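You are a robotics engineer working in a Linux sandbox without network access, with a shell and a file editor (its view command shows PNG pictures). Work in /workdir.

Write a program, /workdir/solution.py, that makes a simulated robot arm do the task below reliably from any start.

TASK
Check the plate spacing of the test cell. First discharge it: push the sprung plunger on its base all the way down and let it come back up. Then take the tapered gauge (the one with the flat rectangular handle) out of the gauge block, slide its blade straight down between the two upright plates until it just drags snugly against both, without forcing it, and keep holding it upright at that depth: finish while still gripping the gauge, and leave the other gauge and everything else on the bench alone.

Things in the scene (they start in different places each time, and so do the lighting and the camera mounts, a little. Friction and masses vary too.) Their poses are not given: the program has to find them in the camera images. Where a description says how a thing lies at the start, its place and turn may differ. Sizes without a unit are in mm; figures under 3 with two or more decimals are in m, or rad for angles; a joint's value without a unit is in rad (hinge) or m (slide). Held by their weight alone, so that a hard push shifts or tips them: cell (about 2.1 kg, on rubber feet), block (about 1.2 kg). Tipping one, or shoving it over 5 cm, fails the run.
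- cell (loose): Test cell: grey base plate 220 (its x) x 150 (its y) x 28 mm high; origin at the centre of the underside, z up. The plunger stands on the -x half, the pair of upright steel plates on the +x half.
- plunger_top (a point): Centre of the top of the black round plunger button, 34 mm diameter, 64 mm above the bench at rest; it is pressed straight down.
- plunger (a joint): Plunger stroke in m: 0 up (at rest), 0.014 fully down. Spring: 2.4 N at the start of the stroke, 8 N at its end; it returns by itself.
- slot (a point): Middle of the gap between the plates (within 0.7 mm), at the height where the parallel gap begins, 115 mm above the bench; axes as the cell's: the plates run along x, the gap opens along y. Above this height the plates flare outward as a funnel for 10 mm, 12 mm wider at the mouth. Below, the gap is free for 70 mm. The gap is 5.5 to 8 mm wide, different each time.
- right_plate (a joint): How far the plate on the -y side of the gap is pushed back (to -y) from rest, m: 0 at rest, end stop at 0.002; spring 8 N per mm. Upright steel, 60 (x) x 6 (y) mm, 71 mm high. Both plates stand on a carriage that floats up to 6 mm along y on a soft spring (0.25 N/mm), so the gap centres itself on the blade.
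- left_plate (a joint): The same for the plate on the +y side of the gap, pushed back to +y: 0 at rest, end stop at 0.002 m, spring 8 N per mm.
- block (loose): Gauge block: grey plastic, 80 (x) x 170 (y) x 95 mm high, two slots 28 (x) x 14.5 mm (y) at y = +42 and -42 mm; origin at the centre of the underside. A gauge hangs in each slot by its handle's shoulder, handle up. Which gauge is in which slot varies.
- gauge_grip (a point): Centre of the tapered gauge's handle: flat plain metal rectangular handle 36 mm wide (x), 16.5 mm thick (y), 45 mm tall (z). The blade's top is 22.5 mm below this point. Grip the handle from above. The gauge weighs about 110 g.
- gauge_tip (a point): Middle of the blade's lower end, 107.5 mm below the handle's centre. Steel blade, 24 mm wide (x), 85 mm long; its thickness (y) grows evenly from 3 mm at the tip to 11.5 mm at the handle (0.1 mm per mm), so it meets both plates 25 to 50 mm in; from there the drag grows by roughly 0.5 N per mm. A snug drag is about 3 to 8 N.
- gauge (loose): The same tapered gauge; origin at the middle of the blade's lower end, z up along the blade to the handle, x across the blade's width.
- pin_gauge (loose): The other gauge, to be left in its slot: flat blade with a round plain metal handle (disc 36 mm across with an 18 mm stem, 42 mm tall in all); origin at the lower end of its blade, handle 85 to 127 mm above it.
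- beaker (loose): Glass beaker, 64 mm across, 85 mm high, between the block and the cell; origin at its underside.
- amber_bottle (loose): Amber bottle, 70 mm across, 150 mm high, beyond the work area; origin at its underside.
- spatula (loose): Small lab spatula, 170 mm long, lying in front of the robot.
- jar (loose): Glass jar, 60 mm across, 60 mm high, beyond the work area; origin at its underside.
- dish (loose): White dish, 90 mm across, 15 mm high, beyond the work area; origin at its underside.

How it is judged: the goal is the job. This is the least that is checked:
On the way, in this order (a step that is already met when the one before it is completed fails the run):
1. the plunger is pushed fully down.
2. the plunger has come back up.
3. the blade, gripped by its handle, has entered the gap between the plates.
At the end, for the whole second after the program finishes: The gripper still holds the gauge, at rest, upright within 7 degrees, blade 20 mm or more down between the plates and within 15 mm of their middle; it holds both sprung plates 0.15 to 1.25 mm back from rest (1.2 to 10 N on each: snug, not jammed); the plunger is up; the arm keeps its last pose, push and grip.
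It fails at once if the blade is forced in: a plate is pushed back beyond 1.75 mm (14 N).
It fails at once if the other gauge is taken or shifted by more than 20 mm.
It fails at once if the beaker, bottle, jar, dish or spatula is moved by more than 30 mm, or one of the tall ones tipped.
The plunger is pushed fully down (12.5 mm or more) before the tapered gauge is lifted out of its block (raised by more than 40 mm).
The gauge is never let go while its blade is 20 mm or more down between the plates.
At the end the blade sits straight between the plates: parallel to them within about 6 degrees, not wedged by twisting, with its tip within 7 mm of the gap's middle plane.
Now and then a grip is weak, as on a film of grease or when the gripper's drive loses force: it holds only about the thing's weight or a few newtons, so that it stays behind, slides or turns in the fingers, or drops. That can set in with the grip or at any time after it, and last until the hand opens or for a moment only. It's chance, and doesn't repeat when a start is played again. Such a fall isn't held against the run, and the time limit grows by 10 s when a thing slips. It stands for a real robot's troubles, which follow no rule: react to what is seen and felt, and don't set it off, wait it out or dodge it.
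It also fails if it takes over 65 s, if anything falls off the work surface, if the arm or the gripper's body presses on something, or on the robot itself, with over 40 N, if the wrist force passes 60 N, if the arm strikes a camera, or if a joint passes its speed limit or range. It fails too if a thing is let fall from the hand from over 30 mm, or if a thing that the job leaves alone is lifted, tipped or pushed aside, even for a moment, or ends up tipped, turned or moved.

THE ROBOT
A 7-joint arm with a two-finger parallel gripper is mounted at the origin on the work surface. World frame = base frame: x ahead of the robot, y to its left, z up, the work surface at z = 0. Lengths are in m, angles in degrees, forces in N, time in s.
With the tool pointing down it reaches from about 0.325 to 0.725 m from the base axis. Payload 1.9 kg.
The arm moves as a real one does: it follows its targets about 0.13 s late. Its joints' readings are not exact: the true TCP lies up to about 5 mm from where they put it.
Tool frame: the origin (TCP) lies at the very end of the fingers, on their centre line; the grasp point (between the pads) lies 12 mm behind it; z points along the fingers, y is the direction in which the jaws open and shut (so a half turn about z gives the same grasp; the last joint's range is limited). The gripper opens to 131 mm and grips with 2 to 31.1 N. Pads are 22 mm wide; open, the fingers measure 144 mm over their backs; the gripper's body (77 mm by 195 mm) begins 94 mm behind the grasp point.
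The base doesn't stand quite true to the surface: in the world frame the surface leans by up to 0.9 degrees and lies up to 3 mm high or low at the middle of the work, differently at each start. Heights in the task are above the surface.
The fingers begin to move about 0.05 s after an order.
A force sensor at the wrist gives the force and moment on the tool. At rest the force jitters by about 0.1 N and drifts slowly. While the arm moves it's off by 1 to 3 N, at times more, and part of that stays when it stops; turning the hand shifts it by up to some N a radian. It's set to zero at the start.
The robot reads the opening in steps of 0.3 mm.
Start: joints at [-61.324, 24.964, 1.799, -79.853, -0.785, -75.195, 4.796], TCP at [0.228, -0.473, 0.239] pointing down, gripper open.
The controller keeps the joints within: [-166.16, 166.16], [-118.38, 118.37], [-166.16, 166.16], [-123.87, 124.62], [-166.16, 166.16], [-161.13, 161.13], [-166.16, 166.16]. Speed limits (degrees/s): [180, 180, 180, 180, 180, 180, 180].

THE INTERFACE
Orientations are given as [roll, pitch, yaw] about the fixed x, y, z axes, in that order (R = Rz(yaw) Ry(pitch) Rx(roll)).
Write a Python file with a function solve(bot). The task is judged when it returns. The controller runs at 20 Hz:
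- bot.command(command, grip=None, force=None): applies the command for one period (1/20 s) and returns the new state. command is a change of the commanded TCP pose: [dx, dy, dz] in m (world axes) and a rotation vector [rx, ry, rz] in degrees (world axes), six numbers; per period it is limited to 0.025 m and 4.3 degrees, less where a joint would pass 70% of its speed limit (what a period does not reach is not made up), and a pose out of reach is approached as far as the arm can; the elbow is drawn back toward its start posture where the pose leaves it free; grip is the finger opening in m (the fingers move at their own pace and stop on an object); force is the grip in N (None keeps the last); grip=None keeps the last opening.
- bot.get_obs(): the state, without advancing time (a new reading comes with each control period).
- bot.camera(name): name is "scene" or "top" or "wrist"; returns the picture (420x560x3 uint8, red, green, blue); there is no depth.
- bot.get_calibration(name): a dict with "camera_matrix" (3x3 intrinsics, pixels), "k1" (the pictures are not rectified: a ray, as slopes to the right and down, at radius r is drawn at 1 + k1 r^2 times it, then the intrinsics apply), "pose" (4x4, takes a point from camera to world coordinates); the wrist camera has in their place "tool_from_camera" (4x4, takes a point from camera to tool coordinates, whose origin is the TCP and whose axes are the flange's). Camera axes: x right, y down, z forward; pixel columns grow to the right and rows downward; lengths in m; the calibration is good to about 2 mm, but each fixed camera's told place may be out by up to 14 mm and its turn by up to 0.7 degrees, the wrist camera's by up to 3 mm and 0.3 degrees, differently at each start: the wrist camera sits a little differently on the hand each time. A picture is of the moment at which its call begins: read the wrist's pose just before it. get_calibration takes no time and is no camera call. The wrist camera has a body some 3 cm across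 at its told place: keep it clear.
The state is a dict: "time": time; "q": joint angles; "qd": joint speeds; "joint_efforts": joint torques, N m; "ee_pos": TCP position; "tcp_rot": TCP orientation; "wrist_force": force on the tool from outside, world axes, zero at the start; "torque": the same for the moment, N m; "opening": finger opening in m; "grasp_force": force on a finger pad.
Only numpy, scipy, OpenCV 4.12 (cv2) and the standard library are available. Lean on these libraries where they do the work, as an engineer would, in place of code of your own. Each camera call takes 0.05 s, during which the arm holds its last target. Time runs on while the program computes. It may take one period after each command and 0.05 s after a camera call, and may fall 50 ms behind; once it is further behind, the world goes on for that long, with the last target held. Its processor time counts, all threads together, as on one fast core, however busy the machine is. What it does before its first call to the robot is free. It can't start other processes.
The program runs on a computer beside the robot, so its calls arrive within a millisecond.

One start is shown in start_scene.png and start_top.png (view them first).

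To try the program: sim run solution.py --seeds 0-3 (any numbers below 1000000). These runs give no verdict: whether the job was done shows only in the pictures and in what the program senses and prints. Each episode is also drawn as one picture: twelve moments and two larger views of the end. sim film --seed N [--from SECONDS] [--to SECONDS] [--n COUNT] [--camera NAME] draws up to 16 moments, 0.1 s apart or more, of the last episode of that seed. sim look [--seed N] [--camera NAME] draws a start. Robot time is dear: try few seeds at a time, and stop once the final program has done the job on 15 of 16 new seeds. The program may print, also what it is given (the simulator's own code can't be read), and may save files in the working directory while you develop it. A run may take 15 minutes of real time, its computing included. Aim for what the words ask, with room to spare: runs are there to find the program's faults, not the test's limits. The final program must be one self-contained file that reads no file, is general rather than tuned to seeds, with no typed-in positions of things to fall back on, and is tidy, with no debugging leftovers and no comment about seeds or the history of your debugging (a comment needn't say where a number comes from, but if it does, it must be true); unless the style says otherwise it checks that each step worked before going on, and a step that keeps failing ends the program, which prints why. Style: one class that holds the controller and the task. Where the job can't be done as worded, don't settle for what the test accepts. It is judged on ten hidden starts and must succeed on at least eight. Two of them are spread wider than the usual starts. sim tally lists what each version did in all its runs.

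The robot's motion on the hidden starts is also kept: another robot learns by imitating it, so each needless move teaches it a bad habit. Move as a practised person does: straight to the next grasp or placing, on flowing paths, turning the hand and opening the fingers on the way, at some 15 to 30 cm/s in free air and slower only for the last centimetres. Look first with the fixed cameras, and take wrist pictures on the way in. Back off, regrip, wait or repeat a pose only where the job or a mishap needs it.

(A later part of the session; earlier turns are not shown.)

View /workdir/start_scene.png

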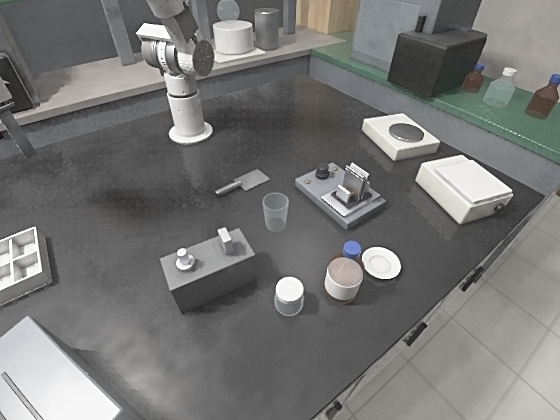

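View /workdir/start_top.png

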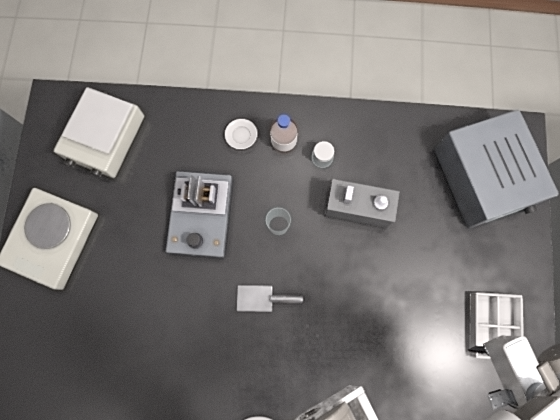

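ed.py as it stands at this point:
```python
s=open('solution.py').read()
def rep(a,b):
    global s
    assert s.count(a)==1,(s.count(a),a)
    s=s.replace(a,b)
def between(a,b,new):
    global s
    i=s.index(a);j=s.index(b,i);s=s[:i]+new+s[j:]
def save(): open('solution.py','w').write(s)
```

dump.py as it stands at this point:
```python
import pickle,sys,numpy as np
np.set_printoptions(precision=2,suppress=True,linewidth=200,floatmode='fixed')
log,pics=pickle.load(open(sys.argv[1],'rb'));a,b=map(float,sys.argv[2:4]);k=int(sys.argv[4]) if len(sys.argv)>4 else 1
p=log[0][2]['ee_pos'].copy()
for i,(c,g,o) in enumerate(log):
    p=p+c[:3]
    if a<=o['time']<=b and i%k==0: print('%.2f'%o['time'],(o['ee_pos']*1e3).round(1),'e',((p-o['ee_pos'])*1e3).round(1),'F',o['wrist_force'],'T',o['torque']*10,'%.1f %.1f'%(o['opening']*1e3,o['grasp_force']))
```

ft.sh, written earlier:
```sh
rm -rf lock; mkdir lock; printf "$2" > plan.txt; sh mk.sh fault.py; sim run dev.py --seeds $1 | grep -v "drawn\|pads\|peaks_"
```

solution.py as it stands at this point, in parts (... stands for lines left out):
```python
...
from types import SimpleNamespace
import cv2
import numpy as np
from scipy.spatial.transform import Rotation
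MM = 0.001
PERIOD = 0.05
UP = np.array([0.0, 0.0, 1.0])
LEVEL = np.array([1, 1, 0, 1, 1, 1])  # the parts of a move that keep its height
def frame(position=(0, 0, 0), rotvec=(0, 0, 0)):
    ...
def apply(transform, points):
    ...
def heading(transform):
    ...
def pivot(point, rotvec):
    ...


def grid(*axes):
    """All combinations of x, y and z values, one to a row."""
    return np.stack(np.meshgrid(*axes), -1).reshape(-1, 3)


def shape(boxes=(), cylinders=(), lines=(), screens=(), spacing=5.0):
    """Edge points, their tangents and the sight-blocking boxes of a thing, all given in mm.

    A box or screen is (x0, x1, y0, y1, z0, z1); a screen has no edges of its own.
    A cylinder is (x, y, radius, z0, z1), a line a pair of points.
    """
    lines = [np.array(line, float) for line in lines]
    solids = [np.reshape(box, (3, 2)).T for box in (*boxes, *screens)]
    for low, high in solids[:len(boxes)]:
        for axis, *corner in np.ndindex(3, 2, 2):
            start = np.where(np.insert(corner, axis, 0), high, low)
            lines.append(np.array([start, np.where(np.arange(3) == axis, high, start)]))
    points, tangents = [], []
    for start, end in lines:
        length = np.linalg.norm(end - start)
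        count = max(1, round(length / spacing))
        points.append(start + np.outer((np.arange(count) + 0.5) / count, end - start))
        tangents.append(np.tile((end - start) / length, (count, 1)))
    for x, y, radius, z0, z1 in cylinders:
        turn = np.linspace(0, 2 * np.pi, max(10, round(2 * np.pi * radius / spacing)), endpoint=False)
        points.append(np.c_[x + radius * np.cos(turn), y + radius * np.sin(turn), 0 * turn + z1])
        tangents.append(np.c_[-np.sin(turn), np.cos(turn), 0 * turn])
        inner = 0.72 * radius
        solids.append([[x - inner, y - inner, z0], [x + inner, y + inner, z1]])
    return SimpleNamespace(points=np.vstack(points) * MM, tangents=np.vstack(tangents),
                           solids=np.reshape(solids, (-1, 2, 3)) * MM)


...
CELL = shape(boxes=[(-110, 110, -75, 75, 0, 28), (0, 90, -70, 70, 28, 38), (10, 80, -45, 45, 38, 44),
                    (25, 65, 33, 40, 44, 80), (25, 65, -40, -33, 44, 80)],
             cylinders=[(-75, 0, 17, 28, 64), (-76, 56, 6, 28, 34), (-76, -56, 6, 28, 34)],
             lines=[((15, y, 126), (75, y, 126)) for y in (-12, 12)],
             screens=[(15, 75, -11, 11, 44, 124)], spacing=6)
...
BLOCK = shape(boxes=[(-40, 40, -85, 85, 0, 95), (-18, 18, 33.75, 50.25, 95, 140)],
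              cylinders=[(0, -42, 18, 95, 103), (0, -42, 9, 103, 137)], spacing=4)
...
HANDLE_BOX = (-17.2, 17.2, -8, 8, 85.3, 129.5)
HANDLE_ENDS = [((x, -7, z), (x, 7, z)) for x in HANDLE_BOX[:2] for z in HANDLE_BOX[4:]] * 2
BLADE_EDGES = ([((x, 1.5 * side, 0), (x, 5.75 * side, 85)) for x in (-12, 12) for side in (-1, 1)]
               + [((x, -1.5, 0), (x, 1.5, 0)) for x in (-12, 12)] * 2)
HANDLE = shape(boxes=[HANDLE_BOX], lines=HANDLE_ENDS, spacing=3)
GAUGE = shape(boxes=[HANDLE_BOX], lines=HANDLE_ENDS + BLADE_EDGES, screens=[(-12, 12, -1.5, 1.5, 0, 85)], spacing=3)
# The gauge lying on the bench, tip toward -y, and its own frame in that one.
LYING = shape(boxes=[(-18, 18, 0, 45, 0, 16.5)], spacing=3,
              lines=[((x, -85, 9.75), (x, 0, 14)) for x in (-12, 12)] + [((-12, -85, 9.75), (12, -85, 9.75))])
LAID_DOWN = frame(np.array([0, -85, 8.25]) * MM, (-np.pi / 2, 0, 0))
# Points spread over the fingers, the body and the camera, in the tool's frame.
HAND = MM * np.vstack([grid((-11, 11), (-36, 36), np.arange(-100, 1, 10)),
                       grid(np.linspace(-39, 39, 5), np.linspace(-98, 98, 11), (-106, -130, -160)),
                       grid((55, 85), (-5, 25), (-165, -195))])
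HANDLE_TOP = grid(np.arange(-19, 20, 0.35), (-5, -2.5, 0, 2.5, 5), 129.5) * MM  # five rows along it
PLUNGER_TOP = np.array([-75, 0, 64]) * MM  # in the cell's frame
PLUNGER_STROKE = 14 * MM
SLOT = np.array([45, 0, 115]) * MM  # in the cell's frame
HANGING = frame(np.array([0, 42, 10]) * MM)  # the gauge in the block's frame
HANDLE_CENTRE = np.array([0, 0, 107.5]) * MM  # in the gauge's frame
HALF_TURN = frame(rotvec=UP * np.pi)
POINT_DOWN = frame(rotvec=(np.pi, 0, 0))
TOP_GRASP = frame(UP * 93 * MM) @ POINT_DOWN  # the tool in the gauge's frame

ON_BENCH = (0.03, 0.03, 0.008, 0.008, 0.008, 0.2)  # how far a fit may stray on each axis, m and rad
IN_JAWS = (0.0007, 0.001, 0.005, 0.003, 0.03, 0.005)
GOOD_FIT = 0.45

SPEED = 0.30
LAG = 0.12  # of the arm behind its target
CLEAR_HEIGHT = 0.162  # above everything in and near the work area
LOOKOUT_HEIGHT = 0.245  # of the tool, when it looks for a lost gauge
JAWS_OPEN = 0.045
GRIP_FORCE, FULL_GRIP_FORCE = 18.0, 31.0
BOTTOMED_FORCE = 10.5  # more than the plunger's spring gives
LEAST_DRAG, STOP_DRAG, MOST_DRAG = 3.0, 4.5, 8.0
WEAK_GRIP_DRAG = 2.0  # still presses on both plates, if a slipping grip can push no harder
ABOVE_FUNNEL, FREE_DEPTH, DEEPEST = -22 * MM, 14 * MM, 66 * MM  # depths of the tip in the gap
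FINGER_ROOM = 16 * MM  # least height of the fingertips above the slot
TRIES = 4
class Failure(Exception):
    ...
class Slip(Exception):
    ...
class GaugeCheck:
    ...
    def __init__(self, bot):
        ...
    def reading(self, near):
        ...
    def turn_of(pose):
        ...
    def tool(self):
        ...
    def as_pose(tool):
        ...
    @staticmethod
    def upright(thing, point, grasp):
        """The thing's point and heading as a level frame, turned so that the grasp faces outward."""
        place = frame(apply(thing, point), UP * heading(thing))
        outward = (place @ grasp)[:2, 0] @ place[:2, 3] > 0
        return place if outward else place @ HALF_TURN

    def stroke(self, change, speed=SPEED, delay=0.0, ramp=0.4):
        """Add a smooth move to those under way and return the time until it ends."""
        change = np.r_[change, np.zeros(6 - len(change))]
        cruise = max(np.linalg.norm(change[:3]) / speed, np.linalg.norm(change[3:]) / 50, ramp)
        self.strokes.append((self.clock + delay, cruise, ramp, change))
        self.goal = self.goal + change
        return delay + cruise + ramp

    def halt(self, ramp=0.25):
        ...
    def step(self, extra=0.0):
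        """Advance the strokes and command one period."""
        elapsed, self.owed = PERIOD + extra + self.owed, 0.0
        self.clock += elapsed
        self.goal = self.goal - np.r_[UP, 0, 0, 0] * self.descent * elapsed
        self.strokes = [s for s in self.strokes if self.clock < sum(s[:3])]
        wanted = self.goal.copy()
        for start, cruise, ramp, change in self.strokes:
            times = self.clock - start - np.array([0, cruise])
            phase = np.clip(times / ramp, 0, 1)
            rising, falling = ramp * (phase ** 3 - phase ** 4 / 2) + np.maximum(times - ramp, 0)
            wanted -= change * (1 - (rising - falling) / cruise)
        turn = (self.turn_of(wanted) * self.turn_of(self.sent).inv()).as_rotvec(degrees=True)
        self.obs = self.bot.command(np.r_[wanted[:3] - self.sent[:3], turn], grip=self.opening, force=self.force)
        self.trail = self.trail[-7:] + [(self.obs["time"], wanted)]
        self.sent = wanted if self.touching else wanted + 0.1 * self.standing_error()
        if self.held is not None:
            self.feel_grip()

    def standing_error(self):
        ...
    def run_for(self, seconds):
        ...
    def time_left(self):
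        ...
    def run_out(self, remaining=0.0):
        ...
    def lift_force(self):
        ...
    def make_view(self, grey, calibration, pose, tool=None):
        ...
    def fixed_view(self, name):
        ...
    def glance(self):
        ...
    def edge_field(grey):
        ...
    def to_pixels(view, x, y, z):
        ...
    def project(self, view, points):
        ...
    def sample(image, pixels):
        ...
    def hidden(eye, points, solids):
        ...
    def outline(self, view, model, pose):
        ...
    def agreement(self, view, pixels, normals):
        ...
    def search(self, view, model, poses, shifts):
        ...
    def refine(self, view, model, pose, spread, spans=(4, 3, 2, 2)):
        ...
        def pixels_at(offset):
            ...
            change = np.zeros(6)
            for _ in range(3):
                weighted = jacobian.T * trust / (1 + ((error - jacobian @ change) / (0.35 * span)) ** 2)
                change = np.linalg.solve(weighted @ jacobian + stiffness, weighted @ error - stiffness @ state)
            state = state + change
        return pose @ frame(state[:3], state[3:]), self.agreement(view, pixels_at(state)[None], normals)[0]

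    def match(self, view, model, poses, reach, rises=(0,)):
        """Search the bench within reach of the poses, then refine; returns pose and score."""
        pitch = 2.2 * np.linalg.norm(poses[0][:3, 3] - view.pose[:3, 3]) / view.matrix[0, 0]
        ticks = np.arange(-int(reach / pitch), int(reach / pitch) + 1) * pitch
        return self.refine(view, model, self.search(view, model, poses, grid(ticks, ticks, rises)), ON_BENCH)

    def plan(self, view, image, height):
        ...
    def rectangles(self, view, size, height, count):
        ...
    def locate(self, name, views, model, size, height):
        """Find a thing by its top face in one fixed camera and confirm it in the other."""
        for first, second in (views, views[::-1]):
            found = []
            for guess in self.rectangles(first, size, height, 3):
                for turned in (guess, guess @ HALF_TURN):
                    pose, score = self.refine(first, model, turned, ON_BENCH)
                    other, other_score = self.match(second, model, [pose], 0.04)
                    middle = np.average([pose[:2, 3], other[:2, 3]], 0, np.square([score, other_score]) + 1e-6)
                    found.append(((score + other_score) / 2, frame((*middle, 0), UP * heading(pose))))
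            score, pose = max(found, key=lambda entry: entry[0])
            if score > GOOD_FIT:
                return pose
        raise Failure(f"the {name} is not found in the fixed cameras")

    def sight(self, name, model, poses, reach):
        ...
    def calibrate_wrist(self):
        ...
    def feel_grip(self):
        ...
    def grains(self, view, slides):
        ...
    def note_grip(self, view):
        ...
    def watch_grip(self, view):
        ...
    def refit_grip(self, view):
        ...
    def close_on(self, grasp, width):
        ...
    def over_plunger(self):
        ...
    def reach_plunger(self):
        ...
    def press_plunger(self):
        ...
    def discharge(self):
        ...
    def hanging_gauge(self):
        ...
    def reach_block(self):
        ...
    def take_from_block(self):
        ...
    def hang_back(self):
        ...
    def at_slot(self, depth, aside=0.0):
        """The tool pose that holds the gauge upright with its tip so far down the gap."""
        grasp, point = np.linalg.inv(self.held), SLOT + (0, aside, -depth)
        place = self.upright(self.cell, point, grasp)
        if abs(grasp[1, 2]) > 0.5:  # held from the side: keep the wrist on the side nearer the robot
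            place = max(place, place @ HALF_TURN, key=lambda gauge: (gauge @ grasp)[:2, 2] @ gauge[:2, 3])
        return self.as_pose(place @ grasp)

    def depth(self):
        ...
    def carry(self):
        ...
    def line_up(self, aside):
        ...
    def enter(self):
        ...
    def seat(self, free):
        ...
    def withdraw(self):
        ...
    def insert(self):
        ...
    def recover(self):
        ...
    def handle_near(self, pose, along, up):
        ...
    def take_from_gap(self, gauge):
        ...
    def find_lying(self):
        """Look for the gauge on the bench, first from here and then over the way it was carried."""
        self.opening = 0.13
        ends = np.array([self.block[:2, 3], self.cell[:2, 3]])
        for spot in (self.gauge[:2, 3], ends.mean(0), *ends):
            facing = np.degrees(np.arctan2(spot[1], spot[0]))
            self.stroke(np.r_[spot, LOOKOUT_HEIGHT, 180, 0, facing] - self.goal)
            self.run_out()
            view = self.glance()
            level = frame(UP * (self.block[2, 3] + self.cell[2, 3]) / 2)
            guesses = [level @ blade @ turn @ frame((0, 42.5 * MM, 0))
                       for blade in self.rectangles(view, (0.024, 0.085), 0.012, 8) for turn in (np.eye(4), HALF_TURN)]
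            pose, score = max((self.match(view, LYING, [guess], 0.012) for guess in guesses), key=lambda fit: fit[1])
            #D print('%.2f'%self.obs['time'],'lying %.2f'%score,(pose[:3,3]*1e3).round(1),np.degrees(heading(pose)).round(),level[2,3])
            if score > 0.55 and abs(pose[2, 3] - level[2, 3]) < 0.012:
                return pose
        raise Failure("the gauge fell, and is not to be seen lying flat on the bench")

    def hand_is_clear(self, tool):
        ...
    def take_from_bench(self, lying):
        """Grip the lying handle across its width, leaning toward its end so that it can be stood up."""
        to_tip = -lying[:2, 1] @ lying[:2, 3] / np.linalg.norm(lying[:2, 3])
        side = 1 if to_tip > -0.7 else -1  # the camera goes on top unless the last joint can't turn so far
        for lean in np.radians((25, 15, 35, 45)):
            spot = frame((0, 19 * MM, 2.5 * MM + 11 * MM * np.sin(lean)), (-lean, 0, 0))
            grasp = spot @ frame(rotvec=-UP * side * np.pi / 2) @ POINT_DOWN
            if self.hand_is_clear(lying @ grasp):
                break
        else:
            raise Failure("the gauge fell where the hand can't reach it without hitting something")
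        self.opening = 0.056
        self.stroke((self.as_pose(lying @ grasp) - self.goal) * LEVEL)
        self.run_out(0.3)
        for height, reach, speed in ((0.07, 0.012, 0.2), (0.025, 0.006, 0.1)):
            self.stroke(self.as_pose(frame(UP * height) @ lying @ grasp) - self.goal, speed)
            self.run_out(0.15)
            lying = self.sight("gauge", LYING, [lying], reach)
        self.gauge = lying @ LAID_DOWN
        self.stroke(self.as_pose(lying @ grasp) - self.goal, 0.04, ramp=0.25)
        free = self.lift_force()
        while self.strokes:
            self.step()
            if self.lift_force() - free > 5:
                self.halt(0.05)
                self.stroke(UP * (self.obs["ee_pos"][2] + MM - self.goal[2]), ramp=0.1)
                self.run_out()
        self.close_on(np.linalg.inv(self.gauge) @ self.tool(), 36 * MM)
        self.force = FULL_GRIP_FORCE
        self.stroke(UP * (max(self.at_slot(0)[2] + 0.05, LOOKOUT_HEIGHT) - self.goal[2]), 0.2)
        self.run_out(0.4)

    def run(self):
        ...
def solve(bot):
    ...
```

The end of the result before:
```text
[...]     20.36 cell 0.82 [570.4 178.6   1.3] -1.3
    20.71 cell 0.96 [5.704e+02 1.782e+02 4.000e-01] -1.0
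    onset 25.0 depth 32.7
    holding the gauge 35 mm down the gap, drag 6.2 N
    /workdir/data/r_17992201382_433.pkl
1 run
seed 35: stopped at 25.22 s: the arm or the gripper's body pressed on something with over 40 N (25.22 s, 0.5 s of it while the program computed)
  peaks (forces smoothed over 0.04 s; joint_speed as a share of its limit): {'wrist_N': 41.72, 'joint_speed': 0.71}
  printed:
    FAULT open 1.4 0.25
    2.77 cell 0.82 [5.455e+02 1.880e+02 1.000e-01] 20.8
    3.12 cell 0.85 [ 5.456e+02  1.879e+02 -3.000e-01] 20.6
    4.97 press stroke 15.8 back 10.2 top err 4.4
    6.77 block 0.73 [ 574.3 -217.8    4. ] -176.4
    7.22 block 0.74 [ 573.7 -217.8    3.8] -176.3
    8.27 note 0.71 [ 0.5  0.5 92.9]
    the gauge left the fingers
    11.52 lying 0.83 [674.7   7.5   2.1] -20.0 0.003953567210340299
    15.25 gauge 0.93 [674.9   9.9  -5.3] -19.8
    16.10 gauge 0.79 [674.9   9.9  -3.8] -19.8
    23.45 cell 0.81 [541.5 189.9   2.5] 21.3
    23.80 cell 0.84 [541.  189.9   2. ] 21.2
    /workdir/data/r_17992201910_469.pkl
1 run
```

```bash
cd /workdir; sim film --seed 35 --from 15 --to 25.2 --n 12; ls -t pics | head -3; python3 -c "
import pickle,numpy as np
np.set_printoptions(precision=1,suppress=True,linewidth=200)
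for f in('data/r_17992201910_469.pkl','data/r_17992201382_433.pkl'):
  l,p=pickle.load(open(f,'rb'))
  for c,g,o in l[280::8]+l[-1:]:print('%.1f'%o['time'],o['ee_pos']*1e3,o['tcp_rot'],o['q'].round(),o['wrist_force'],round(o['opening']*1e3,1))
"; cp pics/$(ls -t pics | head -1) m.png
```

View /workdir/m.png

```text
picture: /workdir/pics/part_0_35.png
part_0_35.png
film_55_35.png
film_54_31.png
15.2 [679.2  24.9 106.7] [ 180.   -34.7 -109.5] [  18.   85.  -36.   -5.    6. -109.  119.] [-0.   1.2 -0.4] 55.9
15.6 [681.5  25.1  83. ] [-179.7  -34.9 -110.1] [  18.   87.  -32.   -6.    2. -108.  121.] [0.2 1.8 1. ] 55.9
16.0 [680.9  27.1  44.1] [ 180.   -35.  -109.8] [  19.   88.  -28.   -9.   -1. -104.  123.] [ 0.1  1.2 -0.7] 55.9
16.4 [681.2  27.5  27.2] [-180.   -34.9 -109.8] [  19.   88.  -25.  -10.   -4. -103.  124.] [-0.4  0.8 -0.2] 55.9
16.9 [681.2  27.7  11. ] [-180.   -34.8 -109.8] [  20.   88.  -21.  -11.   -7. -102.  125.] [ 0.3  0.8 -0.3] 55.9
17.2 [682.3  26.5   9. ] [-179.6  -35.  -110. ] [  19.   88.  -18.  -12.  -10. -101.  125.] [0.2 0.3 5.9] 35.9
17.6 [678.7  29.8  18.7] [ 179.3  -34.6 -109.4] [  19.   87.  -15.  -12.  -12. -103.  125.] [-0.3  0.7 -2. ] 35.9
18.1 [682.7  28.5  98.5] [-179.6  -34.2 -110.3] [  18.   87.  -20.    0.   -9. -113.  121.] [-0.4  0.7 -2.4] 35.9
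18.4 [684.   26.9 162.4] [-179.3  -34.5 -110.1] [   9.   87.  -67.   14.   39. -119.  122.] [ 1.2  0.6 -1.6] 35.9
18.9 [675.4  26.4 228.9] [-179.   -34.8 -109.5] [   3.   78. -107.   18.   80. -116.  121.] [-0.1  0.4  0.2] 35.9
19.3 [671.9  41.7 262.2] [-179.7  -29.2  -96.8] [  17.   77. -101.  -12.   68. -109.   94.] [-0.4  1.5 -0.6] 35.9
19.7 [664.6  54.1 269.5] [-180.   -21.5  -78.5] [ 27.  72. -86. -30.  57. -97.  71.] [-0.5  0.1 -1.5] 35.9
20.1 [656.3  70.3 272.3] [-180.   -13.   -57.8] [ 29.  63. -69. -38.  48. -91.  50.] [-0.5  0.1  0.3] 35.9
20.6 [648.1  86.9 272.6] [-180.    -4.7  -37. ] [ 25.  57. -53. -37.  40. -94.  33.] [-0.2 -0.3 -1.2] 35.9
21.1 [640.2 103.1 274.1] [-180.     3.6  -16.1] [  18.   57.  -36.  -26.   32. -104.   19.] [ 0.4 -0.6 -0.9] 35.9
21.4 [633.7 120.9 275. ] [-179.8   10.7    1.8] [  13.   66.  -26.   -3.   28. -122.   11.] [0.3 1.2 0. ] 35.9
21.9 [634.7 118.9 286.8] [179.8  11.8   9.7] [   3.   72.  -65.   15.   73. -125.   10.] [ 0.7 -0.3 -0.9] 35.9
22.4 [604.8 138.  273.4] [177.1  21.1  31.7] [   5.   71. -102.   18.  100. -125.  -13.] [ 2.1 -0.  -0.3] 35.9
22.8 [590.  159.7 266.9] [177.1  32.5  56.6] [  13.   73. -108.   18.   91. -127.  -36.] [ 1.2  0.5 -1.5] 35.9
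23.2 [590.4 181.6 271.2] [178.3  42.9  80.2] [  10.   74. -101.   41.   81. -129.  -41.] [-0.5  1.7 -3. ] 35.9
23.7 [584.9 202.1 271.7] [178.8  52.2 102.9] [   6.   77.  -94.   69.   70. -134.  -43.] [-1.1  1.2 -1.6] 35.9
24.1 [580.2 208.4 241. ] [179.7  54.  109.2] [   5.   83.  -90.   77.   64. -137.  -42.] [-0.7  1.3 -2. ] 35.9
24.6 [580.4 210.2 223.8] [-180.    54.4  110.5] [   6.   88.  -87.   79.   58. -140.  -43.] [-0.3  1.6 -1.4] 35.9
24.9 [583.7 213.8 204.9] [175.6  53.9 106.2] [   7.   92.  -84.   79.   53. -141.  -41.] [  4.1  13.6 -26. ] 35.9
25.2 [585.5 215.2 195.9] [172.3  53.5 102.6] [   7.   94.  -83.   79.   49. -142.  -40.] [ 12.4  16.3 -38. ] 35.9
15.2 [630.   69.9  82.4] [-180.   -25.1  -91. ] [ 25.  56.  -8. -61. -17. -73. 117.] [-0.1  0.1 -0.3] 55.9
15.6 [629.5  71.7  56. ] [179.9 -25.1 -91.4] [ 25.  58.  -8. -62. -18. -71. 119.] [ 0.1  0.2 -0.4] 55.9
16.1 [629.8  73.2  32.1] [179.9 -25.  -91.8] [ 25.  60.  -7. -62. -18. -70. 121.] [ 0.4 -1.   1.2] 55.9
16.5 [629.5  74.   18.5] [179.9 -24.9 -91.7] [ 25.  60.  -6. -63. -19. -68. 122.] [-0.1 -1.3  0.4] 55.9
16.9 [631.8  74.2   9.5] [-179.7  -24.9  -91.7] [ 24.  61.  -6. -63. -19. -67. 122.] [ 1.  -1.5  2.8] 51.2
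17.3 [630.4  73.9   9.5] [-180.   -24.8  -91.7] [ 24.  61.  -5. -63. -20. -67. 122.] [ 2.6 -1.7 -0.7] 35.9
17.7 [631.2  76.5  73.7] [-179.8  -24.7  -91.7] [ 24.  56.  -5. -61. -20. -73. 120.] [-0.1 -0.5 -0.3] 35.9
18.1 [630.3  74.8 153.2] [-179.9  -24.8  -91.7] [ 24.  51.  -4. -57. -20. -82. 117.] [-0.2  0.1 -1.3] 35.9
18.5 [630.   74.2 233.3] [-180.   -24.9  -91.7] [ 23.  49.  -2. -48. -21. -93. 113.] [-0.1 -0.  -1.8] 35.9
18.9 [629.   79.8 272. ] [179.8 -20.2 -91.6] [ 20.  47.   0. -44. -19. -98. 111.] [ 0.1 -0.5 -1.7] 35.9
19.3 [625.6 102.1 274.5] [180.    1.1 -91.7] [ 10.  40.   6. -49.  -3. -91. 106.] [ 1.  -0.7 -1.6] 35.9
19.8 [621.6 129.4 273.7] [-180.    23.4  -91.4] [ -3.  36.  12. -57.  16. -85.  97.] [ 0.3 -0.3 -1.3] 35.9
20.2 [618.1 154.7 272.1] [-180.    45.7  -91.4] [-16.  37.  19. -65.  35. -81.  84.] [-0.1 -1.7 -1.5] 35.9
20.7 [615.6 176.9 265.2] [-179.9   63.6  -91.3] [-24.  42.  25. -71.  48. -79.  73.] [ 0.2 -1.6 -0.7] 35.9
21.2 [613.8 178.2 237.4] [179.9  64.8 -91.1] [-25.  45.  26. -72.  48. -78.  70.] [ 0.1 -1.2 -1.5] 35.9
21.6 [613.5 177.  221.3] [179.9  64.9 -91.1] [-25.  46.  26. -73.  48. -77.  68.] [-0.2 -1.4 -0.8] 35.9
22.0 [613.4 176.8 205.4] [180.  65. -91.] [-26.  48.  27. -74.  47. -76.  67.] [-0.2 -1.3 -1.5] 35.9
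22.4 [613.5 177.  194.2] [-179.9   65.1  -90.9] [-26.  49.  27. -74.  47. -75.  66.] [-0.2 -0.7  1. ] 35.9
22.9 [613.7 177.1 187.4] [-179.9   65.1  -90.9] [-26.  49.  28. -75.  46. -74.  66.] [ 0.1 -0.3  4. ] 35.9
23.3 [613.6 176.8 185.5] [-179.9   65.   -90.9] [-26.  49.  28. -75.  46. -74.  66.] [ 0.5 -0.3  5. ] 35.9
23.3 [613.6 176.8 185.5] [-179.9   65.   -90.9] [-26.  49.  28. -75.  46. -74.  66.] [ 0.5 -0.3  5. ] 35.9
```

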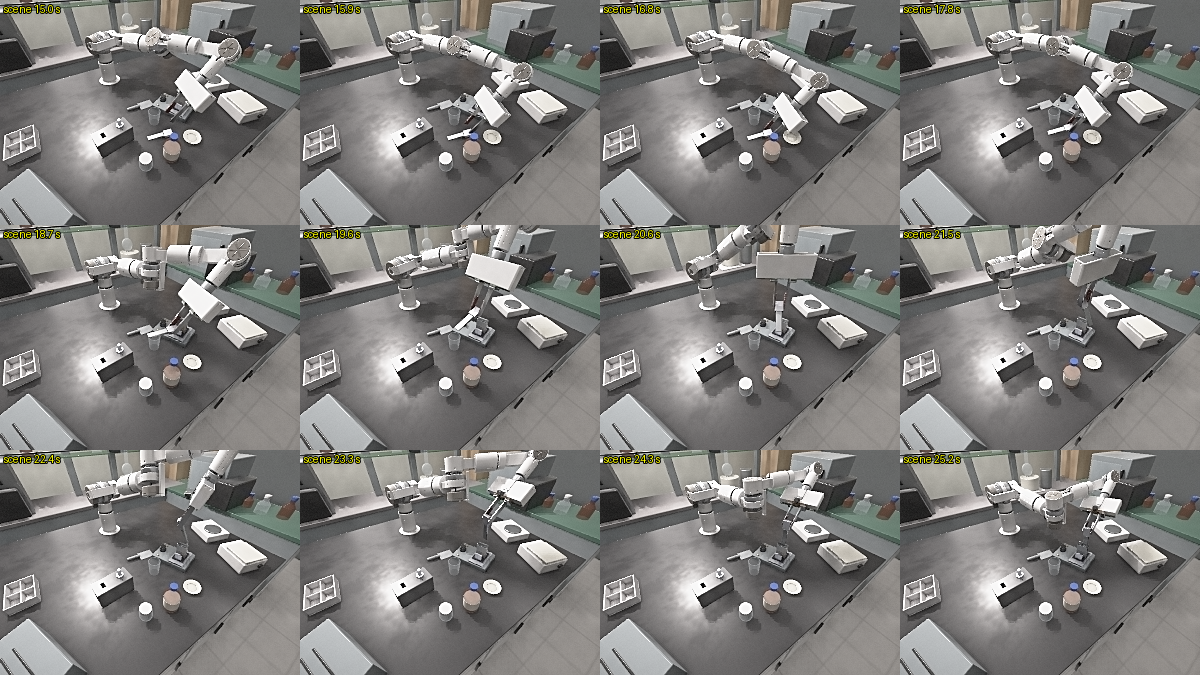

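```bash
cd /workdir; cat > kin.py <<'E'
import pickle,glob,numpy as np
from scipy.spatial.transform import Rotation as R
from scipy.optimize import least_squares
O=[o for f in glob.glob('data/r_*')+glob.glob('drops/r_*') for c,g,o in pickle.load(open(f,'rb'))[0][::3] if o['q'][3]<0]
P=np.array([o['ee_pos'] for o in O]);Z=R.from_euler('xyz',[o['tcp_rot'] for o in O],degrees=True).as_matrix()[:,:,2];q=np.radians([o['q'][3] for o in O])
D=lambda x:np.linalg.norm(P-x[0]*Z-[0,0,x[1]],axis=1)
r=least_squares(lambda x:D(x)-np.sqrt(x[2]+x[3]*np.cos(q+x[4])),[.3,.3,.3,.3,0]);x=r.x;print(x,abs(r.fun).max())
for a in(0,10,15,20,25,30,40):print(a,np.sqrt(x[2]+x[3]*np.cos(-np.radians(a)+x[4])))
for z in(.1,.2,.255):print(z,np.hypot(.725,z+x[0]-x[1]))
E
python3 kin.py
```

```text
[ 0.36802203  0.29581363  0.33403387  0.2903252  -0.02118709] 0.035669013672791294
0 0.7901227177092174
10 0.7866486835395102
15 0.7828228555491398
20 0.7776152184502324
25 0.7710378790646819
30 0.7631062140171206
40 0.7432579459127703
0.1 0.7451716120369238
0.2 0.774417465215342
0.255 0.7954183389294102
```

```bash
cd /workdir; cat >> kin.py <<'E'
Q=np.array([o['q'] for o in O]);k=abs(Q[:,2])<40
r=least_squares(lambda x:(D(x)-np.sqrt(x[2]+x[3]*np.cos(q+x[4])))[k],x,loss='soft_l1',f_scale=.002);x=r.x;print(x,np.percentile(abs(r.fun),[50,90,100]))
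d=D(x)
for lo in range(0,60,5):
    m=k&(-np.degrees(q)>=lo)&(-np.degrees(q)<lo+5)
    if m.any():print(lo,m.sum(),d[m].min().round(3),d[m].max().round(3))
for f in sorted(glob.glob('data/r_*')+glob.glob('drops/r_*')+glob.glob('old/r_*')):
    o=max((o for c,g,o in pickle.load(open(f,'rb'))[0]),key=lambda o:o['q'][3]);print(o['q'].round(),np.hypot(*o['ee_pos'][:2]).round(3),o['ee_pos'][2].round(3)) if o['q'][3]>-42 else 0
E
python3 kin.py | tail -n +12
```

```text
[ 0.40578663  0.32994589  0.35658432  0.29334939 -0.09834583] [0.0028236  0.00958564 0.02428402]
0 2 0.803 0.804
5 11 0.793 0.802
10 13 0.789 0.799
15 7 0.777 0.788
20 2 0.761 0.782
35 5 0.752 0.759
40 20 0.738 0.751
45 37 0.723 0.741
50 27 0.698 0.725
55 64 0.69 0.712
[ 14.  51.  15. -35. -12. -95.  22.] 0.696 0.229
[ 29.  46.  15. -40. -11. -95.  47.] 0.676 0.252
[   7.   93.  -83.   79.   50. -142.  -40.] 0.623 0.197
[ -19.   60.   23.  -10.  -21. -111.  -22.] 0.715 0.255
[ 20.  44.  14. -41. -10. -95.  53.] 0.667 0.269
[ 26.  55.  21. -35. -17. -92.  62.] 0.719 0.174
[-15.  46.  13. -41.  -9. -94.  12.] 0.672 0.252
[-13.  50.  14. -38. -11. -93. -23.] 0.691 0.227
[ 27.  56.  20. -28. -16. -98.  60.] 0.719 0.212
```

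```bash
cd /workdir; python3 - <<'E'
from ed import *
rep("        turn = (self.turn_of(wanted)","        wanted = self.within_reach(wanted)\n        turn = (self.turn_of(wanted)")
rep("    def stroke(self",'''    def within_reach(self, pose):
        """The pose moved radially, if need be, so that the elbow is neither straight nor folded."""
        wrist = pose[:3] - WRIST_TO_TCP * self.turn_of(pose).apply(UP)
        radius = np.hypot(*wrist[:2])
        allowed = np.clip(radius, NEAREST_WRIST, np.sqrt(FARTHEST_WRIST ** 2 - (wrist[2] - SHOULDER_HEIGHT) ** 2))
        return pose + np.r_[wrist[:2] * (allowed / radius - 1), 0, 0, 0, 0]

    def out_of_reach(self, tool):
        pose = self.as_pose(tool)
        return np.linalg.norm(self.within_reach(pose) - pose)

    def stroke(self''')
rep("LAG = 0.12","WRIST_TO_TCP, SHOULDER_HEIGHT = 0.406, 0.33\nNEAREST_WRIST, FARTHEST_WRIST = 0.31, 0.778  # from the base axis and from the shoulder\nLAG = 0.12")
between("        if abs(grasp[1, 2]) > 0.5","        return self.as_pose(place @ grasp)",'''        if abs(grasp[1, 2]) > 0.5:  # held from the side: take the shorter turn, reach permitting
            place = min(place, place @ HALF_TURN, key=lambda gauge: (
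                self.out_of_reach(frame(UP * (depth + 0.05)) @ gauge @ grasp) // 0.01,
                abs(self.as_pose(gauge @ grasp)[5] - self.goal[5])))
''')
rep("            if self.hand_is_clear(lying @ grasp):","            if self.out_of_reach(frame(UP * 0.1) @ lying @ grasp) < MM and self.hand_is_clear(lying @ grasp):")
rep("def shape(boxes=(), cylinders=(), lines=(), screens=(), spacing=5.0):","def shape(boxes=(), cylinders=(), lines=(), screens=(), spacing=5.0):")
rep("    def match(self, view, model, poses, reach, rises=(0,)):","    def match(self, view, model, poses, reach, rises=(0,), spread=STANDING):")
rep("grid(ticks, ticks, rises)), ON_BENCH)","grid(ticks, ticks, rises)), spread)")
rep("turned, ON_BENCH)","turned, STANDING)")
between("ON_BENCH = (","IN_JAWS =","""# How far a fit may stray along and about each of the thing's axes, in m and rad.
STANDING = (0.03, 0.03, 0.008, 0.008, 0.008, 0.2)
FLAT = (0.03, 0.03, 0.0002, 0.002, 0.002, 0.2)
""")
rep("[guess], 0.012)","[guess], 0.012, spread=FLAT)")
rep(" and abs(pose[2, 3] - level[2, 3]) < 0.012","")
rep("boxes=[(-18, 18, 0, 45, 0, 16.5)]","boxes=[(-17.7, 17.7, 0.3, 44.7, 0, 16.2)]")
rep('''            lying = self.sight("gauge", LYING, [lying], reach)
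''','''            lying, score = self.match(self.glance(), LYING, [lying], reach, spread=FLAT)
            #D print('lying %.2f'%score,(lying[:3,3]*1e3).round(1))
            if score < GOOD_FIT:
                raise Failure("the fallen gauge is not lying flat")
''')
save()
E
python3 dump.py data/r_17992200864_350.pkl 10.2 14.6 2; sh ft.sh 35 'open 1.4 .25\n'; sh ft.sh 40-43 'open 1.3 .25\nopen 1.5 .25\nopen 1.2 .25\nopen 1.4 .25\n'
```

```text
10.21 [ 503.70 -307.30  231.80] e [ -1.70   0.20 -12.70] F [ 0.43  0.61 -1.09] T [ 0.22 -0.47 -0.23] 16.4 18.0
10.31 [ 503.40 -307.80  227.50] e [ -1.60   0.40 -12.40] F [ 0.32 -0.11 -1.10] T [ 0.25 -0.13 -0.04] 16.4 18.0
10.41 [ 503.10 -308.30  223.40] e [ -1.50   0.70 -12.20] F [ 0.35 -0.49 -1.04] T [ 0.19 -0.07 -0.02] 16.4 18.0
10.51 [ 502.90 -308.60  219.30] e [ -1.40   0.80 -12.10] F [ 0.12  0.15 -1.00] T [ 0.21 -0.11 -0.08] 16.4 18.0
10.61 [ 502.90 -308.90  215.50] e [ -1.40   1.00 -12.30] F [ 0.59  0.07 -0.19] T [ 0.13 -0.18 -0.07] 17.0 0.0
10.71 [ 502.90 -309.10  211.80] e [ -1.50   1.20 -12.60] F [ 0.59 -0.56  0.51] T [ 0.21  0.03 -0.07] 17.5 0.0
10.81 [ 502.70 -309.00  207.40] e [ -1.40   1.10 -12.30] F [ 0.21  0.02 -0.03] T [ 0.23 -0.08 -0.02] 17.5 0.0
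10.91 [ 503.10 -309.50  204.40] e [ -1.80   1.60 -13.20] F [ 0.84 -0.22  3.22] T [ 0.38 -0.48  0.04] 13.4 39.2
11.01 [ 503.80 -309.00  201.50] e [ -2.60   1.20 -14.30] F [0.15 0.99 5.90] T [ 1.28 -0.10 -0.17] 1.9 3.4
11.11 [ 503.90 -307.80  198.00] e [ -2.90  -0.10 -13.30] F [-0.30  2.94 10.01] T [ 5.84  0.75 -0.11] 15.1 4.9
11.21 [ 504.00 -303.70  197.30] e [ -3.30  -4.70 -13.20] F [-2.87  9.79 18.09] T [19.82  6.54 -0.34] 35.6 8.5
11.31 [ 504.00 -300.40  197.30] e [ -3.60  -9.30 -11.60] F [-4.70 12.93 22.53] T [25.34 11.21 -0.99] 43.8 10.3
11.41 [ 504.50 -302.10  197.10] e [-4.40 -9.30 -5.70] F [-2.13  7.94 14.45] T [15.36  4.79 -0.51] 44.7 6.9
11.51 [ 503.10 -309.40  197.20] e [-3.40 -3.20  5.00] F [ 1.87  0.22 -0.20] T [ 0.15 -1.06 -0.07] 44.9 0.0
11.61 [ 499.80 -312.50  204.60] e [ 0.10  0.10 10.80] F [0.92 0.19 0.08] T [ 0.07 -0.27 -0.12] 44.9 0.0
11.71 [ 501.20 -313.00  218.80] e [-0.80  1.40  7.80] F [ 0.92  0.31 -0.23] T [ 0.22 -0.15 -0.01] 44.9 0.0
11.81 [ 501.60 -313.10  230.90] e [-1.00  2.20  2.30] F [-0.30  0.42  0.83] T [ 0.33 -0.29 -0.14] 44.9 0.0
11.91 [ 501.90 -312.30  238.40] e [-1.50  1.90 -3.10] F [0.55 0.53 0.51] T [ 0.30 -0.18 -0.11] 44.9 0.0
12.01 [ 501.60 -311.80  241.40] e [-1.50  1.60 -5.80] F [ 0.25 -0.02 -0.07] T [ 0.19 -0.24 -0.06] 44.9 0.0
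12.11 [ 501.10 -311.30  242.00] e [-1.50  1.10 -6.00] F [ 0.15 -0.00  0.07] T [ 0.11 -0.15 -0.17] 44.9 0.0
12.21 [ 500.80 -311.10  242.60] e [-1.50  0.80 -6.10] F [ 0.07  0.24 -0.25] T [ 0.24 -0.22 -0.09] 44.9 0.0
12.31 [ 500.60 -311.10  243.20] e [-1.60  0.70 -6.30] F [ 0.22  0.51 -0.24] T [ 0.39 -0.14 -0.16] 44.9 0.0
12.41 [ 500.50 -311.00  243.80] e [-1.60  0.70 -6.50] F [ 0.55  0.36 -0.24] T [ 0.41 -0.35 -0.15] 44.9 0.0
12.51 [ 500.30 -311.30  244.20] e [-1.30  0.90 -6.70] F [ 0.30 -0.15 -0.22] T [ 0.25 -0.21  0.01] 44.9 0.0
12.66 [ 500.10 -311.40  244.50] e [-1.10  1.10 -8.10] F [ 0.60  0.08 -0.31] T [ 0.23 -0.38 -0.04] 44.9 0.0
12.76 [ 500.30 -311.80  244.30] e [ -1.10   1.60 -12.80] F [ 0.49 -0.24 -0.05] T [ 0.17 -0.30 -0.03] 44.9 0.0
12.86 [ 500.50 -312.30  241.00] e [ -1.10   2.10 -18.60] F [ 0.27 -0.04  0.57] T [ 0.19  0.02 -0.10] 44.9 0.0
12.96 [ 500.70 -311.70  231.90] e [ -0.90   1.50 -21.20] F [-0.61 -0.35  0.13] T [ 0.33 -0.13 -0.11] 44.9 0.0
13.06 [ 500.90 -311.40  220.30] e [ -0.80   1.10 -21.60] F [ 0.03 -0.18 -0.15] T [ 0.26 -0.09 -0.08] 44.9 0.0
13.16 [ 501.20 -311.30  208.20] e [ -0.70   0.90 -21.50] F [ 0.82 -0.44  0.69] T [ 0.21 -0.02 -0.09] 44.9 0.0
13.26 [ 501.60 -311.50  196.20] e [ -0.70   0.80 -21.50] F [ 0.21 -0.27  0.87] T [ 0.27 -0.07 -0.13] 44.9 0.0
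13.36 [ 501.90 -311.60  184.50] e [ -0.80   0.80 -19.60] F [ 1.02  0.22 -0.53] T [ 0.13 -0.09 -0.05] 44.9 0.0
13.46 [ 502.10 -311.70  174.20] e [ -0.70   0.70 -15.10] F [-0.22  0.18  0.21] T [ 0.33 -0.00 -0.12] 44.9 0.0
13.56 [ 502.20 -311.80  167.60] e [ -0.80   0.70 -10.40] F [ 0.39 -0.06 -0.07] T [ 0.29 -0.14  0.02] 44.9 0.0
13.66 [ 502.50 -312.10  165.10] e [-1.00  0.90 -8.00] F [ 0.28  0.08 -0.25] T [ 0.27 -0.15 -0.06] 44.9 0.0
13.76 [ 502.80 -312.30  164.80] e [-1.30  1.10 -7.70] F [0.09 0.02 0.24] T [0.11 0.01 0.11] 31.8 0.0
13.86 [ 502.90 -311.10  164.70] e [-1.40 -0.10 -7.50] F [-0.71 -0.02 -1.54] T [0.20 2.10 0.07] 16.4 17.9
13.96 [ 502.80 -312.60  164.70] e [-1.30  1.50 -7.60] F [0.40 0.59 0.87] T [ 1.55 -1.29 -0.10] 16.4 17.9
14.16 [ 502.90 -312.10  164.70] e [-1.40  0.90 -7.10] F [-0.08  0.89  2.28] T [ 1.87  0.65 -0.01] 16.4 17.9
14.26 [ 502.80 -312.10  164.70] e [-1.40  0.90 -2.60] F [0.50 0.09 0.74] T [ 0.74 -0.56  0.13] 16.4 17.9
14.36 [ 502.40 -310.50  165.00] e [-1.00 -0.80  7.10] F [ 2.44  0.27 -8.22] T [ 0.04 -5.53 -0.20] 16.4 18.0
14.46 [ 501.10 -309.50  173.10] e [ 0.50 -2.20 11.50] F [ 0.76  0.90 -5.43] T [ 3.12 -0.57 -0.11] 16.4 18.0
14.56 [ 502.70 -312.70  189.50] e [-0.90  0.60  7.20] F [ 0.56  0.69 -2.21] T [ 1.61 -0.33 -0.01] 16.4 18.0
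seed 35: ran (13.07 s, 0.47 s of it while the program computed)
  peaks (forces smoothed over 0.04 s; joint_speed as a share of its limit): {'wrist_N': 15.91, 'joint_speed': 0.25}
  printed:
    FAULT open 1.4 0.25
    2.78 cell 0.82 [5.455e+02 1.880e+02 1.000e-01] 20.7
    3.13 cell 0.85 [ 5.456e+02  1.879e+02 -3.000e-01] 20.6
    5.03 press stroke 15.8 back 10.0 top err 4.4
    6.83 block 0.73 [ 574.3 -217.8    4. ] -176.4
    7.28 block 0.74 [ 573.8 -217.8    3.9] -176.3
    8.33 note 0.69 [-0.2  0.4 93.5]
    the gauge left the fingers
    11.58 lying 0.87 [652.7  14.9   4. ] -26.0 0.003988772013894163
    stopped: the gauge fell where the hand can't reach it without hitting something
    /workdir/data/r_17992202736_214.pkl
1 run
seed 40: ran (25.88 s, 0.48 s of it while the program computed)
  peaks (forces smoothed over 0.04 s; joint_speed as a share of its limit): {'wrist_N': 13.63, 'joint_speed': 0.42}
  printed:
    FAULT open 1.3 0.25
    3.31 cell 0.75 [589.  292.8  -3.3] -20.2
    3.66 cell 0.83 [589.  290.3  -5.8] -20.0
    5.51 press stroke 14.2 back 9.7 top err 7.8
    7.61 block 0.74 [ 540.6 -258.5   11.5] -30.6
    8.06 block 0.67 [ 539.8 -257.2   11.2] -30.8
    9.06 note 0.68 [-3.1 -0.1 95.3]
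    the gauge left the fingers
    12.26 lying 0.73 [581.7  39.1   6.5] -9.0 0.006549395017807485
    lying 0.85 [583.2  43.4   6.5]
    lying 0.84 [583.   43.6   6.5]
    21.03 cell 0.85 [ 5.890e+02  2.864e+02 -4.000e-01] -20.3
    21.38 cell 0.94 [586.7 277.6   3.9] -20.3
    onset 37.2 depth 46.6
    holding the gauge 48 mm down the gap, drag 5.9 N
    /workdir/data/r_17992203227_459.pkl
seed 41: ran (13.76 s, 0.71 s of it while the program computed)
  peaks (forces smoothed over 0.04 s; joint_speed as a share of its limit): {'wrist_N': 17.02, 'joint_speed': 0.4}
  printed:
    FAULT open 1.4 0.25
    2.17 cell 0.80 [ 509.9 -113.1    2.5] 15.1
    2.52 cell 0.81 [ 510.4 -113.2    3.9] 15.0
    4.47 press stroke 15.4 back 10.2 top err 0.8
    6.32 block 0.80 [674.8 223.4   3.8] 21.1
    6.77 block 0.74 [674.7 223.    4.5] 21.3
    7.82 note 0.64 [-1.1  0.6 93.6]
    9.52   grip 0.25 slide 0.0 F 0.0
    the gauge left the fingers
    11.17 lying 0.50 [602.9 -98.9   4.6] -168.0 0.004582392323426216
    12.22 lying 0.55 [485.9 -61.9   4.6] 105.0 0.004582392323426216
    stopped: the gauge fell where the hand can't reach it without hitting something
    /workdir/data/r_17992203012_221.pkl
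seed 42: ran (23.64 s, 0.74 s of it while the program computed)
  peaks (forces smoothed over 0.04 s; joint_speed as a share of its limit): {'wrist_N': 17.19, 'joint_speed': 0.41}
  printed:
    FAULT open 1.5 0.25
    2.26 cell 0.82 [ 466.9 -166.2    0.7] 9.2
    2.61 cell 0.85 [ 466.9 -165.7    0.9] 9.2
    4.41 press stroke 15.8 back 10.5 top err 2.6
    6.41 block 0.79 [587.  238.1  10.8] -1.5
    6.86 block 0.78 [587.2 238.1   9.4] -1.5
    7.86 note 0.74 [-3.7  0.1 93.8]
    9.56   grip 0.20 slide 0.0 F 0.0
    the gauge left the fingers
    11.21 lying 0.85 [558.3 -13.2   6.4] 157.0 0.00643518768355429
    lying 0.86 [556.8 -14.    6.4]
    lying 0.86 [556.4 -13.9   6.4]
    19.49 cell 0.83 [ 467.  -160.3    4.3] 9.5
    19.84 cell 0.96 [ 467.2 -159.5    3.7] 9.7
    onset 24.8 depth 32.1
    holding the gauge 34 mm down the gap, drag 5.6 N
    /workdir/data/r_17992203170_409.pkl
seed 43: ran (16.62 s, 0.38 s of it while the program computed)
  peaks (forces smoothed over 0.04 s; joint_speed as a share of its limit): {'wrist_N': 14.31, 'joint_speed': 0.36}
  printed:
    FAULT open 1.2 0.25
    2.23 cell 0.81 [ 532.3 -287.8    3.7] 16.0
    2.58 cell 0.85 [ 531.9 -289.1    2. ] 15.5
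    4.42 press stroke 14.4 back 9.7 top err 3.9
    6.03 block 0.64 [582.9  98.6   7.3] 160.7
    6.47 block 0.79 [582.6  97.3   7.6] 160.8
    7.47 note 0.79 [-5.   0.1 91.1]
    7.72   grip 0.93 slide 4.4 F 6.0
    the gauge slid 4 mm in the fingers
    the gauge left the fingers
    8.22 handle 0.62 [566.   57.4  19.8]
    8.57 block 0.70 [582.1  97.1   8. ] 161.0
    9.43 note 0.78 [-5.   0.3 90.3]
    11.12   grip 0.39 slide 0.0 F 18.0
    refit 0.69/0.60 [ 0.00000e+00 -0.00000e+00 -5.00000e-03  3.59929e+02 -1.17000e-01
     -2.10000e-02]
    11.32 cell 0.70 [ 531.3 -292.2    5.2] 15.9
    11.68 cell 0.78 [ 531.8 -290.     6. ] 15.5
    onset 49.2 depth 57.6
    holding the gauge 59 mm down the gap, drag 6.1 N
    /workdir/data/r_17992203251_276.pkl
4 run
```

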